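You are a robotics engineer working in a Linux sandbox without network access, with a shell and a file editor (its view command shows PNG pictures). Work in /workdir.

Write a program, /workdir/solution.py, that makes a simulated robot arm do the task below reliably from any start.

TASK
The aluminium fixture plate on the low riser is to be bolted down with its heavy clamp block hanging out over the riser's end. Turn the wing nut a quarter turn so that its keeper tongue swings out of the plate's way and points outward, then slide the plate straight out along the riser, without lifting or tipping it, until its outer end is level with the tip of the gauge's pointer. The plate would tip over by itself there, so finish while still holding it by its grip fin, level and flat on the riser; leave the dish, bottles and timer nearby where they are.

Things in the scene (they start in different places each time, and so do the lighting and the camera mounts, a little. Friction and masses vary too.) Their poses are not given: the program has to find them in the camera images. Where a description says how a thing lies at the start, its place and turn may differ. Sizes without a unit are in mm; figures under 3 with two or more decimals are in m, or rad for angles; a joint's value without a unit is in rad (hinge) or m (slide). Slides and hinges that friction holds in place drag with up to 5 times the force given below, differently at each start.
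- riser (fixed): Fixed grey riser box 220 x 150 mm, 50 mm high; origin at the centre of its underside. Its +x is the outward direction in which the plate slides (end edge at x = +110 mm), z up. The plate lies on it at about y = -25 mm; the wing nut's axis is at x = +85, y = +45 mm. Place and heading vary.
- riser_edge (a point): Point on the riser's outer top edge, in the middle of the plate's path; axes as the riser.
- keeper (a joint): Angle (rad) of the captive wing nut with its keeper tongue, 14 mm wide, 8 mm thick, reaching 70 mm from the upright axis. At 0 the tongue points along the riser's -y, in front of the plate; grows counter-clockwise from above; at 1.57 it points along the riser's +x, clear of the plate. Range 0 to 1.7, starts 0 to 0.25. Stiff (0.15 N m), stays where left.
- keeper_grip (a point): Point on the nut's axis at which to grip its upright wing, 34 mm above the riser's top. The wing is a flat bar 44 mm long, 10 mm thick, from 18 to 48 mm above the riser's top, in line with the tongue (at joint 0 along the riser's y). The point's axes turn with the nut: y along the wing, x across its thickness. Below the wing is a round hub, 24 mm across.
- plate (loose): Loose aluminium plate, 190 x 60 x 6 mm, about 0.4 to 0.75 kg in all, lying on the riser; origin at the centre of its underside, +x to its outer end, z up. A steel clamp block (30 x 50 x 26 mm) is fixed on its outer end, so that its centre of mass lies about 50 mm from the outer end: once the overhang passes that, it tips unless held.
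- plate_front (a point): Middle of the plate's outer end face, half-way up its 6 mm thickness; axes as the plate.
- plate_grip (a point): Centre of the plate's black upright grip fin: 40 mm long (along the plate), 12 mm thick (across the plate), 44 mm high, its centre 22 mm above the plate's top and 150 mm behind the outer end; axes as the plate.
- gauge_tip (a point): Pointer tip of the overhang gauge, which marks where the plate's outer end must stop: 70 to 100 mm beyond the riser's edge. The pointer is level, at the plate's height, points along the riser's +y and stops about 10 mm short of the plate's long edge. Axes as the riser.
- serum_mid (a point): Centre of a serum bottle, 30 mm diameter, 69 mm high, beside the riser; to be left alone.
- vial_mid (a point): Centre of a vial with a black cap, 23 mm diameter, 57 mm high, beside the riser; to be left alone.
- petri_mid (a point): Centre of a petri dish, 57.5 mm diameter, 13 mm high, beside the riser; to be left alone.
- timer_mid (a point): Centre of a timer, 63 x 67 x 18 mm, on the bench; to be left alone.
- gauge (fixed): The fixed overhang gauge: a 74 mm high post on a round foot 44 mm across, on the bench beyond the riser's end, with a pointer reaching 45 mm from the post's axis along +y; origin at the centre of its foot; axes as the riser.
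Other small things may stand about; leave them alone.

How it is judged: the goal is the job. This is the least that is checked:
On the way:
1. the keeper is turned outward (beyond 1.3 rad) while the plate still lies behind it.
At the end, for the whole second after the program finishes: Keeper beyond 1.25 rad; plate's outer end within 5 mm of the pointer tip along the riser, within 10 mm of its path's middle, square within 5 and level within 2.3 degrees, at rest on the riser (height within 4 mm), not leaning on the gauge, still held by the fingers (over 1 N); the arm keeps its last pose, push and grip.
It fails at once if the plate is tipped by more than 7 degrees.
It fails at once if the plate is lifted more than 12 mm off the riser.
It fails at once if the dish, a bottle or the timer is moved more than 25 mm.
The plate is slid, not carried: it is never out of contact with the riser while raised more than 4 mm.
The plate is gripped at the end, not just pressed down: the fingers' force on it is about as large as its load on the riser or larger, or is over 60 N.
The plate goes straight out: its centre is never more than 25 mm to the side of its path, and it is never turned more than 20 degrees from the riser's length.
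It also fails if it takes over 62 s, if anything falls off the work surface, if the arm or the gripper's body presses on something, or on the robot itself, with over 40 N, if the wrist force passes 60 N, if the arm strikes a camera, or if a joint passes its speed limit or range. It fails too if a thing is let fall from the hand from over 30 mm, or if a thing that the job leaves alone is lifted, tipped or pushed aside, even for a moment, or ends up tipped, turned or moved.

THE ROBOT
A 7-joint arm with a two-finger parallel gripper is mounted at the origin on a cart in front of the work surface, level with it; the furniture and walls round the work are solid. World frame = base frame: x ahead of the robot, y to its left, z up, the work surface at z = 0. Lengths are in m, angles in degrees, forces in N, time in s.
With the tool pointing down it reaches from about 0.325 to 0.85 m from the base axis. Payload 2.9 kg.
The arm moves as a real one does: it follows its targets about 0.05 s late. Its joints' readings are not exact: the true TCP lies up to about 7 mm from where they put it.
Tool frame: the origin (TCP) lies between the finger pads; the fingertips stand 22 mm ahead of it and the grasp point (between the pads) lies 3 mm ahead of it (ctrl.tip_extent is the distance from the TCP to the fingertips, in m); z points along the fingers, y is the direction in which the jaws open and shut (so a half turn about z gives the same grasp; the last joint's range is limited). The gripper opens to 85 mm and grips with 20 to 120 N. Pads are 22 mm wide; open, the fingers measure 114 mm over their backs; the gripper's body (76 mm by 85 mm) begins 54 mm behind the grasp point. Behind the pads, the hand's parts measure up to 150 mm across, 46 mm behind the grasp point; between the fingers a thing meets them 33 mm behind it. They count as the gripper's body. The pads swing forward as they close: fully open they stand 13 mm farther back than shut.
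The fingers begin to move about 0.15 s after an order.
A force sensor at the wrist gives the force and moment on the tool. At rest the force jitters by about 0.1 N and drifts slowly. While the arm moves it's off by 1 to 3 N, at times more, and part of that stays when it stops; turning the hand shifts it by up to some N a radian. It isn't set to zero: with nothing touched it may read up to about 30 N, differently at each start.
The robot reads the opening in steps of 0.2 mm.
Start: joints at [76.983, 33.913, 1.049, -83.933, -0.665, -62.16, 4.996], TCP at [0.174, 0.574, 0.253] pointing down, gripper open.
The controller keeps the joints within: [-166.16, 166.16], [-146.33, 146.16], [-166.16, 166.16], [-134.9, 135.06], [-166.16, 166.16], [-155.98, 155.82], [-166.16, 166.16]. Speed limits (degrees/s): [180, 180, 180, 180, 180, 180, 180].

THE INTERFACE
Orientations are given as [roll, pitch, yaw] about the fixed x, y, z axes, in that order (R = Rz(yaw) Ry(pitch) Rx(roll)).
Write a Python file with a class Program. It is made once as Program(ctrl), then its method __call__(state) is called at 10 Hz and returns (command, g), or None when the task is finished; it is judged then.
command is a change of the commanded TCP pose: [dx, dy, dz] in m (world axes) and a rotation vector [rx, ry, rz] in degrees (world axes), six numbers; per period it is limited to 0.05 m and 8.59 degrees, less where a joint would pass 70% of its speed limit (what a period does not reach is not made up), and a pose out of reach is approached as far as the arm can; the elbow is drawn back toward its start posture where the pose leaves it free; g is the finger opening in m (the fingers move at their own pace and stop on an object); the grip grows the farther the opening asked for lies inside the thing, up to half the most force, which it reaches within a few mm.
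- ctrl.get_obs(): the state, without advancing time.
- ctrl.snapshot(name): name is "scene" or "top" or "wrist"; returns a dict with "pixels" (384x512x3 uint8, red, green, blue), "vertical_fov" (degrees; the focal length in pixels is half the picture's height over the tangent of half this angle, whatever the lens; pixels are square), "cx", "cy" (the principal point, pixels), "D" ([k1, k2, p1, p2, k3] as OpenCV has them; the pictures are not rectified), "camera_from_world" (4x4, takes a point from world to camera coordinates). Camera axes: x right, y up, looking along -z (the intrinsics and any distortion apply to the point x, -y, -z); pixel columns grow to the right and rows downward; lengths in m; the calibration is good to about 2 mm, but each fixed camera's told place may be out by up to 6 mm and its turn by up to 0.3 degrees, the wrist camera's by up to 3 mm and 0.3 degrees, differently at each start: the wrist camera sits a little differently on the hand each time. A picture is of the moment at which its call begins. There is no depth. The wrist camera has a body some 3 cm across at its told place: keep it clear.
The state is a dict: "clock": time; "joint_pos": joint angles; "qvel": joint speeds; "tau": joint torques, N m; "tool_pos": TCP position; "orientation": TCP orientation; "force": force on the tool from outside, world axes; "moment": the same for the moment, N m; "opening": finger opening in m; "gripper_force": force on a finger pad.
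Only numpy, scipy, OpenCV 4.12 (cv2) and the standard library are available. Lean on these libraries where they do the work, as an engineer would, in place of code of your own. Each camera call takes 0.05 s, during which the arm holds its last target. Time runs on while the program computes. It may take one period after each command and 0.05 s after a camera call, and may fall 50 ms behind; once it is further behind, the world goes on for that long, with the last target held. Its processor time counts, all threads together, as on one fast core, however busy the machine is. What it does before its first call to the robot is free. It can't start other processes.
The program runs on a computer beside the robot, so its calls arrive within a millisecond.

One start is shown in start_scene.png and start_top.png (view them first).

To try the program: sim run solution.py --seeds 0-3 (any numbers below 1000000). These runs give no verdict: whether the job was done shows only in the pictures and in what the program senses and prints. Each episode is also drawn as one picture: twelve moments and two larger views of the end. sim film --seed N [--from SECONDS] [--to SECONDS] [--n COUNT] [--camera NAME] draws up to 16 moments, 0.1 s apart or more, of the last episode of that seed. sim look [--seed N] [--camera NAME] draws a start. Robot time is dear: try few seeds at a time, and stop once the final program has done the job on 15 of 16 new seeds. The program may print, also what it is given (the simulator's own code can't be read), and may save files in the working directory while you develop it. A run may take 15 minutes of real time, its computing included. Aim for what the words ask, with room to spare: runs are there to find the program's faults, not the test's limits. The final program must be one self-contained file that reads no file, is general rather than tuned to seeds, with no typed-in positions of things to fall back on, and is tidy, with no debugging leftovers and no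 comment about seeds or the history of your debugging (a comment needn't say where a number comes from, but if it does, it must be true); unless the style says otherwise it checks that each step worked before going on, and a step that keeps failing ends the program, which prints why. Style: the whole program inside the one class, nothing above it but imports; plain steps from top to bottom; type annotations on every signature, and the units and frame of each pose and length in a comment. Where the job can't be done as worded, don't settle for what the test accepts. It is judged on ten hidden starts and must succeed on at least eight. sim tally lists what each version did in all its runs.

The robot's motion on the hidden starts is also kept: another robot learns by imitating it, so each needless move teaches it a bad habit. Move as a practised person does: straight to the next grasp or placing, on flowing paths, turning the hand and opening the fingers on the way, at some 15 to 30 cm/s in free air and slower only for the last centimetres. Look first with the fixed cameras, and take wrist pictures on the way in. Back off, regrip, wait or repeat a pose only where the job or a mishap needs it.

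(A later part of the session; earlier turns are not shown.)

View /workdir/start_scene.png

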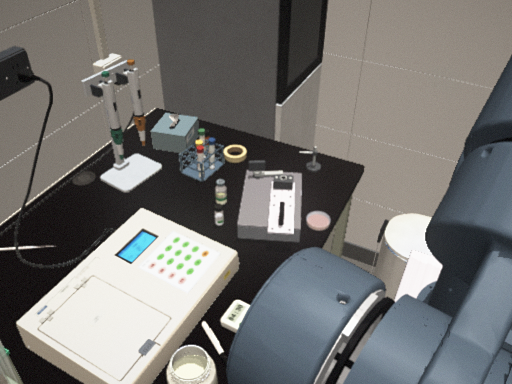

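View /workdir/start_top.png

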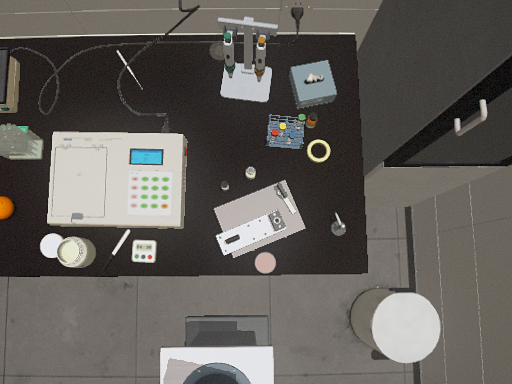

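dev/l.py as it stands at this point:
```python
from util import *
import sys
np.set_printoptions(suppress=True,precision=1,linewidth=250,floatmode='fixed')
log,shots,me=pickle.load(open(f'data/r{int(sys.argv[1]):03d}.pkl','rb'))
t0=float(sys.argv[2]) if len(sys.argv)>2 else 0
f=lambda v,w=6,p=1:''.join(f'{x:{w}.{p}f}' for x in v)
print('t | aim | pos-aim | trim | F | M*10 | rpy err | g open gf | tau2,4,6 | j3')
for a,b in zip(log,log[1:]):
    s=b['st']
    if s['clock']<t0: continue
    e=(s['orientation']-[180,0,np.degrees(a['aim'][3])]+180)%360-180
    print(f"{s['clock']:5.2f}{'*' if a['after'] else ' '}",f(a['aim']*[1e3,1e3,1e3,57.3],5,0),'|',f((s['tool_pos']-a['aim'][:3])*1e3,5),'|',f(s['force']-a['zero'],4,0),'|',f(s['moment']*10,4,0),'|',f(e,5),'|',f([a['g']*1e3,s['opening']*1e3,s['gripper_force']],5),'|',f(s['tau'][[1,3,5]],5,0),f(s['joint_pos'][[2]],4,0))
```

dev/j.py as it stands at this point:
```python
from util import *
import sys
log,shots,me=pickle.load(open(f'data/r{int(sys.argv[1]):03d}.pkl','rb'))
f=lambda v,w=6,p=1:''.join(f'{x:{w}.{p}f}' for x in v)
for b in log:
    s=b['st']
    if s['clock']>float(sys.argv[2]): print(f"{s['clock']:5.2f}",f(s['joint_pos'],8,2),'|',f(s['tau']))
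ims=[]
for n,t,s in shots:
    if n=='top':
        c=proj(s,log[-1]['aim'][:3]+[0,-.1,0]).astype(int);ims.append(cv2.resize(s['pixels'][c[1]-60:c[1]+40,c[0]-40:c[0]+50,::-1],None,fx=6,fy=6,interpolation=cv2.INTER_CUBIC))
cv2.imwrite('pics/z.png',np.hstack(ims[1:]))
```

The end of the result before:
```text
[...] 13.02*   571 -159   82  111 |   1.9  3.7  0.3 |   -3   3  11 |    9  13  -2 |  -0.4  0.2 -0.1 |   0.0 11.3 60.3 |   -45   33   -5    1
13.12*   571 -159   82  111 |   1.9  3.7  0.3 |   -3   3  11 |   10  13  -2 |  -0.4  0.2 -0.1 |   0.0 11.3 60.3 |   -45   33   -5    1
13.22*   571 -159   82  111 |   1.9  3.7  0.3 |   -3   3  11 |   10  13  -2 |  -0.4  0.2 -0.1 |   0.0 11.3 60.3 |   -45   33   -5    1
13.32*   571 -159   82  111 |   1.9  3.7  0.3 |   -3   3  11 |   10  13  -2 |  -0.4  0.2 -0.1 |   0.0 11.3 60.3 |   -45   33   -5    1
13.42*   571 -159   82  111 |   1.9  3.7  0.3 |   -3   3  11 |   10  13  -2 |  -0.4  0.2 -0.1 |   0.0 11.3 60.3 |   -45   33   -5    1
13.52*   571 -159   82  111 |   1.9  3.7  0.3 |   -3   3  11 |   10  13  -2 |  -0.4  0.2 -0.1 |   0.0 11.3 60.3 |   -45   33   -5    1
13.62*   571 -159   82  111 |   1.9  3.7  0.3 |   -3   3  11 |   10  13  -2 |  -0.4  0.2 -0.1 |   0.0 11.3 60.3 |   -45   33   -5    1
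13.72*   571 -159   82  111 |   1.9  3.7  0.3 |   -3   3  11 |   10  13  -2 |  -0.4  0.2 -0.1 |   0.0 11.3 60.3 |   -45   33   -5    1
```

```bash
cd /workdir; python3 dev/l.py 3 8.8 | cut -c1-170; python3 dev/j.py 3 12.3 | head -26
```

```text
t | aim | pos-aim | trim | F | M*10 | rpy err | g open gf | tau2,4,6 | j3
 8.88    517   13   90   86 |  -0.2 -0.2  1.9 |    1  -1  -0 |    1   2  -0 |   0.1  0.0 -0.1 |  42.0 41.9  0.0 |   -43    0    7    2
 8.97    517   14   86   86 |  -0.1 -0.1  1.7 |    1  -1   0 |    0   2  -0 |   0.0  0.0 -0.3 |  42.0 41.9  0.0 |   -39    0    7    2
 9.07    517   14   83   86 |  -0.4 -0.0  1.5 |    1  -1   0 |    1   2  -0 |   0.0  0.0 -0.2 |  42.0 41.9  0.0 |   -39    3    7    1
 9.18    517   14   83   86 |  -1.4 -0.0 -0.5 |    1  -1  -0 |    0   2  -0 |   0.1  0.0 -0.1 |  42.0 41.9  0.0 |   -50    9    6    1
 9.28    517   14   83   86 |  -2.1 -0.1 -0.5 |    1  -1   0 |    0   2  -0 |   0.1  0.0 -0.1 |   0.0 41.9  0.0 |   -40   17    6    1
 9.38    517   14   83   86 |  -2.8 -0.1 -0.3 |    1  -1   0 |    0   2  -0 |   0.2  0.0 -0.1 |   0.0 36.1  0.0 |   -32   26    5    1
 9.47    517   14   83   86 |  -3.3 -0.1 -0.2 |   -0   0   0 |    0   2  -0 |   0.2  0.0 -0.1 |   0.0 21.1  0.0 |   -33   34    4    1
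 9.57    517   14   83   86 |  -1.6  0.1  0.0 |   -2   0  -1 |    3   6  -3 |   0.0  0.0 -0.1 |   0.0 11.3 58.3 |   -38   29    2    0
 9.72    517   14   83   86 |  -1.0  0.5  0.2 |   -3   1   7 |    3   9  -1 |   0.0 -0.0 -0.1 |   0.0 11.3 59.6 |   -34   31    2    0
 9.82    517   12   83   86 |  -0.4  1.3  0.3 |   -2   2   9 |    6   9  -2 |  -0.0 -0.0 -0.1 |   0.0 11.3 59.9 |   -36   30    2    0
 9.93    517   11   83   86 |   0.1  2.2  0.4 |   -1   2   9 |    6   7  -2 |  -0.1 -0.0 -0.0 |   0.0 11.3 59.9 |   -36   29    2    0
10.03    517    8   83   86 |   0.2  4.0  0.5 |   -1   3   9 |    6   6  -2 |  -0.1 -0.0  0.1 |   0.0 11.3 59.9 |   -35   29    2   -0
10.12    516    5   83   86 |   0.3  6.5  0.5 |   -0   3  10 |    6   6  -2 |  -0.1 -0.0  0.4 |   0.0 11.3 59.9 |   -35   29    2   -0
10.22    516    1   82   86 |   0.5  8.1  0.5 |   -0   3  10 |    6   6  -1 |  -0.1 -0.1  0.5 |   0.0 11.3 59.9 |   -35   29    2   -0
10.32    516   -4   82   86 |   0.5  8.3  0.6 |    0   3   9 |    6   6  -1 |  -0.1 -0.1  0.5 |   0.0 11.3 60.0 |   -35   29    2   -0
10.43    516   -9   82   86 |   0.5  8.6  0.6 |   -0   3  10 |    7   6  -1 |  -0.1 -0.0  0.5 |   0.0 11.3 60.0 |   -35   29    2   -1
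10.53    515  -15   82   86 |   0.6  8.9  0.6 |   -0   4  10 |    7   6  -1 |  -0.1 -0.0  0.5 |   0.0 11.3 60.1 |   -35   29    2   -1
10.62    515  -21   82   86 |   0.7  9.1  0.6 |   -0   3  10 |    7   6  -1 |  -0.1 -0.0  0.5 |   0.0 11.3 60.1 |   -34   29    2   -1
10.72    515  -27   82   86 |   0.8  9.2  0.6 |   -0   4  10 |    7   6  -1 |  -0.1 -0.0  0.5 |   0.0 11.3 60.1 |   -34   29    2   -1
10.82    514  -34   82   86 |   0.9  9.3  0.6 |   -0   3  11 |    7   6  -1 |  -0.1 -0.0  0.5 |   0.0 11.3 60.1 |   -34   29    2   -1
10.93    514  -41   82   86 |   1.1  9.4  0.6 |   -0   3  11 |    7   6  -1 |  -0.1 -0.0  0.5 |   0.0 11.3 60.1 |   -34   29    1   -1
11.03    514  -48   83   86 |   1.3  9.5  0.6 |   -0   3  11 |    7   6  -1 |  -0.2 -0.0  0.5 |   0.0 11.3 60.1 |   -34   29    1   -1
11.12    513  -56   83   86 |   1.6  9.4  0.6 |   -1   3  11 |    7   6  -1 |  -0.2 -0.0  0.5 |   0.0 11.3 60.1 |   -34   29   -0   -1
11.22    513  -63   83   86 |   1.9  9.4  0.6 |   -0   3  11 |    7   6  -1 |  -0.3 -0.0  0.5 |   0.0 11.3 60.1 |   -34   29   -1   -1
11.32    512  -70   83   86 |   2.3  9.3  0.6 |   -1   3  10 |    7   6  -1 |  -0.3 -0.0  0.5 |   0.0 11.3 60.1 |   -34   29   -2   -1
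11.43    512  -77   83   86 |   2.8  9.1  0.6 |    0   4  11 |    8   6  -1 |  -0.4 -0.0  0.5 |   0.0 11.3 60.1 |   -34   29   -3   -1
11.53    512  -84   83   86 |   3.3  8.9  0.6 |   -0   3  10 |    8   7  -1 |  -0.5 -0.0  0.5 |   0.0 11.3 60.1 |   -35   29   -5   -1
11.62    511  -90   83   86 |   3.8  8.7  0.6 |    0   3  11 |    8   7  -1 |  -0.5 -0.0  0.5 |   0.0 11.3 60.1 |   -34   29   -6   -1
11.72    511  -96   83   86 |   4.4  8.3  0.6 |   -0   4  12 |    9   7  -1 |  -0.6 -0.0  0.5 |   0.0 11.3 60.2 |   -35   29   -8   -1
11.82    511 -102   83   86 |   4.3  8.1  0.5 |    0   2  10 |    8   5  -1 |  -0.6  0.0  0.5 |   0.0 11.3 60.0 |   -35   29   -6   -1
11.97    510 -107   83   87 |   4.0  8.2  0.4 |   -1   5  12 |   11   9  -2 |  -0.6  0.0  0.5 |   0.0 11.3 60.2 |   -34   31   -7   -1
12.07    510 -112   83   87 |   4.5  7.2  0.4 |    1   2   8 |    7   4  -1 |  -0.6  0.1  0.5 |   0.0 11.3 59.8 |   -36   29   -7   -1
12.18    510 -116   83   87 |   4.1  7.3  0.5 |    0   4   9 |    9   6  -1 |  -0.6  0.0  0.5 |   0.0 11.3 60.0 |   -36   30   -6   -1
12.28    510 -119   83   87 |   4.1  6.6  0.5 |    0   2  11 |    9   6  -1 |  -0.6  0.0  0.4 |   0.0 11.3 60.1 |   -36   29   -6   -1
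12.38    510 -121   83   87 |   4.1  6.3  0.5 |   -0   3  11 |    9   6  -1 |  -0.6  0.0  0.5 |   0.0 11.3 60.1 |   -36   29   -6   -1
12.47    510 -123   83   87 |   4.1  5.9  0.4 |   -0   3  10 |    9   6  -1 |  -0.6  0.0  0.5 |   0.0 11.3 60.1 |   -36   30   -6   -2
12.57    510 -124   83   87 |   4.0  5.5  0.4 |    0   3  10 |    9   6  -1 |  -0.6  0.0  0.5 |   0.0 11.3 60.1 |   -36   30   -6   -2
12.68    509 -125   83   87 |   4.0  5.1  0.4 |   -0   3  10 |    9   6  -1 |  -0.6  0.0  0.4 |   0.0 11.3 60.1 |   -36   29   -6   -2
12.82    509 -125   83   87 |   4.2  5.1  0.4 |    0   3  10 |    9   5  -1 |  -0.6  0.0  0.5 |   0.0 11.3 60.1 |   -36   29   -6   -2
12.93    508 -126   83   87 |   4.7  5.5  0.4 |    1   3   8 |    8   3  -1 |  -0.6  0.0  0.5 |   0.0 11.3 59.8 |   -37   27   -6   -2
13.03    507 -127   83   87 |   5.2  6.1  0.5 |    1   3   6 |    7   3  -1 |  -0.6  0.0  0.6 |   0.0 11.3 59.5 |   -38   24   -5   -2
13.12    506 -129   83   87 |   5.4  5.7  0.7 |    1   2   5 |    6   3  -1 |  -0.6  0.0  0.5 |   0.0 11.3 59.3 |   -38   20   -4   -2
13.22    506 -129   82   87 |   5.4  5.1  0.9 |    0   2   2 |    6   2  -1 |  -0.5  0.0  0.5 |   0.0 11.3 59.0 |   -35   15   -5   -2
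13.32    505 -130   82   87 |   4.7  2.9  1.3 |    0   1   0 |    5   2  -0 |  -0.5  0.1  0.3 |   0.0 11.3 58.7 |   -32   11   -7   -2
13.47    505 -130   82   87 |   4.2  0.8  1.5 |    1   3  13 |   10   5  -1 |  -0.5  0.1  0.1 |   0.0 11.3 60.5 |   -35   10   -8   -2
13.57    505 -129   82   87 |   4.3  0.2  1.4 |    1   4  15 |   11   3  -1 |  -0.5  0.1  0.0 |   0.0 11.3 60.8 |   -36    9   -8   -2
13.68    505 -129   82   87 |   4.0 -1.0  1.2 |    2   3  12 |    9   2  -1 |  -0.5  0.1 -0.1 |   0.0 11.3 60.4 |   -38    9   -8   -2
13.78    505 -128   82   87 |   3.8 -2.1  1.2 |    2   3  10 |    8   1  -1 |  -0.5  0.1 -0.2 |   0.0 11.3 60.1 |   -39    8   -7   -3
13.88    505 -128   82   87 |   3.5 -3.0  1.2 |    2   2   8 |    7   1  -1 |  -0.5  0.1 -0.3 |   0.0 11.3 59.8 |   -37    7   -7   -3
13.97    505 -127   82   87 |   3.2 -3.5  1.3 |    1   2   6 |    6   1  -0 |  -0.5  0.1 -0.4 |   0.0 11.3 59.6 |   -34    8   -7   -3
14.12    505 -127   82   87 |   2.7 -4.2  1.4 |    2   2   5 |    6   1  -0 |  -0.5  0.1 -0.4 |   0.0 11.3 59.4 |   -27   10   -7   -3
14.22    505 -126   82   87 |   2.0 -5.4  1.6 |    2  -1  12 |    2   2  -1 |  -0.5  0.1 -0.4 |   0.0 11.3 60.4 |   -35   15   -8   -3
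14.32    506 -124   82   87 |   1.0 -6.7  1.4 |    2  -4  17 |   -2   3   0 |  -0.5  0.2 -0.3 |   0.0 11.3 61.2 |   -34   21   -9   -3
14.43    507 -123   82   87 |  -0.5 -6.8  1.1 |    2  -4  18 |   -3   3   1 |  -0.3  0.2 -0.2 |   0.0 11.3 61.2 |   -32   27   -7   -3
14.53    508 -122   82   87 |  -1.8 -6.2  0.7 |    0  -4  17 |   -3   5   1 |  -0.2  0.2 -0.2 |   0.0 11.3 61.3 |   -32   29   -7   -3
14.62    508 -121   83   87 |  -1.9 -5.4  0.4 |   -0  -3  13 |   -2   6   0 |  -0.1  0.1 -0.2 |   0.0 11.3 60.6 |   -35   28   -6   -3
14.72*   508 -121   83   87 |  -1.9 -5.1  0.4 |   -0  -3  13 |   -2   6   0 |  -0.1  0.1 -0.2 |   0.0 11.3 60.6 |   -35   28   -7   -3
14.82*   508 -121   83   87 |  -1.9 -5.1  0.4 |   -0  -3  13 |   -1   6   0 |  -0.1  0.1 -0.2 |   0.0 11.3 60.6 |   -35   28   -7   -3
14.93*   508 -121   83   87 |  -1.9 -5.1  0.4 |   -0  -3  13 |   -1   6   0 |  -0.1  0.1 -0.2 |   0.0 11.3 60.6 |   -35   28   -7   -3
15.03*   508 -121   83   87 |  -1.9 -5.1  0.4 |   -0  -3  13 |   -1   6   0 |  -0.1  0.1 -0.2 |   0.0 11.3 60.6 |   -35   28   -7   -3
15.12*   508 -121   83   87 |  -1.9 -5.1  0.4 |   -0  -3  13 |   -1   6   0 |  -0.1  0.1 -0.2 |   0.0 11.3 60.6 |   -35   28   -7   -3
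15.22*   508 -121   83   87 |  -1.9 -5.1  0.4 |    0  -3  13 |   -1   6   0 |  -0.1  0.1 -0.2 |   0.0 11.3 60.6 |   -35   28   -7   -3
15.32*   508 -121   83   87 |  -1.9 -5.1  0.4 |   -0  -3  13 |   -1   6   0 |  -0.1  0.1 -0.2 |   0.0 11.3 60.6 |   -35   28   -7   -3
15.43*   508 -121   83   87 |  -1.9 -5.1  0.4 |   -0  -3  13 |   -1   6   1 |  -0.1  0.1 -0.2 |   0.0 11.3 60.6 |   -35   28   -7   -3
12.38    -6.53   41.50   -1.46 -104.23    1.77  -33.73  -96.16 |  -24.3 -35.9 -23.9  29.4   4.3  -6.3  -0.9
12.47    -6.73   41.55   -1.52 -104.13    1.85  -33.78  -96.48 |  -23.8 -36.0 -23.9  29.5   4.3  -6.3  -0.9
12.57    -6.85   41.59   -1.59 -104.05    1.93  -33.83  -96.72 |  -23.4 -36.2 -23.9  29.5   4.3  -6.3  -0.9
12.68    -6.88   41.63   -1.67 -103.99    2.03  -33.86  -96.89 |  -21.8 -36.3 -24.0  29.4   4.3  -6.3  -0.9
12.82    -6.87   41.65   -1.75 -103.95    2.13  -33.87  -97.03 |  -19.8 -35.7 -24.8  29.3   4.4  -6.2  -0.9
12.93    -6.87   41.66   -1.84 -103.94    2.24  -33.85  -97.22 |  -26.6 -37.2 -24.5  27.3   4.4  -5.8  -0.9
13.03    -6.90   41.67   -1.92 -103.95    2.34  -33.85  -97.46 |  -26.3 -38.4 -25.0  23.6   4.4  -4.9  -0.9
13.12    -7.03   41.68   -2.02 -103.96    2.45  -33.85  -97.71 |  -23.7 -38.3 -24.2  19.7   4.4  -3.7  -0.9
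13.22    -7.15   41.68   -2.10 -103.96    2.55  -33.85  -97.94 |  -26.7 -35.4 -25.0  14.9   4.3  -5.0  -0.9
13.32    -7.36   41.70   -2.20 -103.97    2.64  -33.85  -98.11 |  -22.3 -32.4 -24.1  11.5   4.4  -6.7  -0.8
13.47    -7.51   41.74   -2.29 -103.93    2.72  -33.86  -98.18 |  -21.7 -34.6 -24.4   9.5   4.5  -7.6  -0.9
13.57    -7.49   41.76   -2.35 -103.91    2.82  -33.85  -98.24 |  -11.5 -35.6 -25.0   9.4   4.4  -7.5  -0.9
13.68    -7.50   41.77   -2.44 -103.92    2.92  -33.85  -98.28 |   -0.4 -38.4 -24.4   8.5   4.5  -7.6  -0.9
13.78    -7.50   41.77   -2.53 -103.92    3.02  -33.84  -98.31 |    9.7 -38.8 -24.6   7.5   4.5  -7.5  -0.9
13.88    -7.50   41.78   -2.61 -103.93    3.11  -33.84  -98.35 |   17.2 -37.3 -24.5   7.1   4.5  -7.3  -0.8
13.97    -7.50   41.79   -2.68 -103.94    3.20  -33.84  -98.40 |   21.1 -33.5 -24.5   7.8   4.5  -7.1  -0.8
14.12    -7.50   41.79   -2.74 -103.94    3.27  -33.84  -98.44 |   26.1 -27.4 -25.0  10.4   4.5  -7.2  -0.8
14.22    -7.40   41.83   -2.84 -103.91    3.30  -33.83  -98.44 |   24.7 -34.8 -22.5  14.8   5.1  -7.6  -0.5
14.32    -7.23   41.88   -2.97 -103.89    3.30  -33.83  -98.47 |   26.4 -33.7 -19.9  20.6   5.9  -8.6   0.2
14.43    -7.02   41.90   -3.06 -103.89    3.35  -33.96  -98.48 |   26.1 -32.4 -19.7  26.6   6.0  -7.0   1.1
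14.53    -6.81   41.91   -3.11 -103.89    3.41  -34.10  -98.37 |   24.6 -32.1 -20.0  29.0   6.0  -7.0   0.9
14.62    -6.67   41.94   -3.14 -103.83    3.49  -34.21  -98.31 |   23.9 -34.8 -20.7  27.8   5.6  -6.5   0.9
14.72    -6.63   41.96   -3.16 -103.81    3.53  -34.23  -98.31 |   23.5 -35.2 -20.6  27.9   5.5  -6.6   0.9
14.82    -6.63   41.96   -3.16 -103.81    3.53  -34.23  -98.31 |   23.5 -34.8 -20.5  27.9   5.5  -6.6   0.9
14.93    -6.63   41.96   -3.16 -103.81    3.53  -34.23  -98.31 |   23.4 -34.8 -20.5  27.9   5.5  -6.6   0.9
15.03    -6.63   41.96   -3.16 -103.81    3.53  -34.23  -98.31 |   23.4 -34.8 -20.5  27.9   5.5  -6.6   0.9
```

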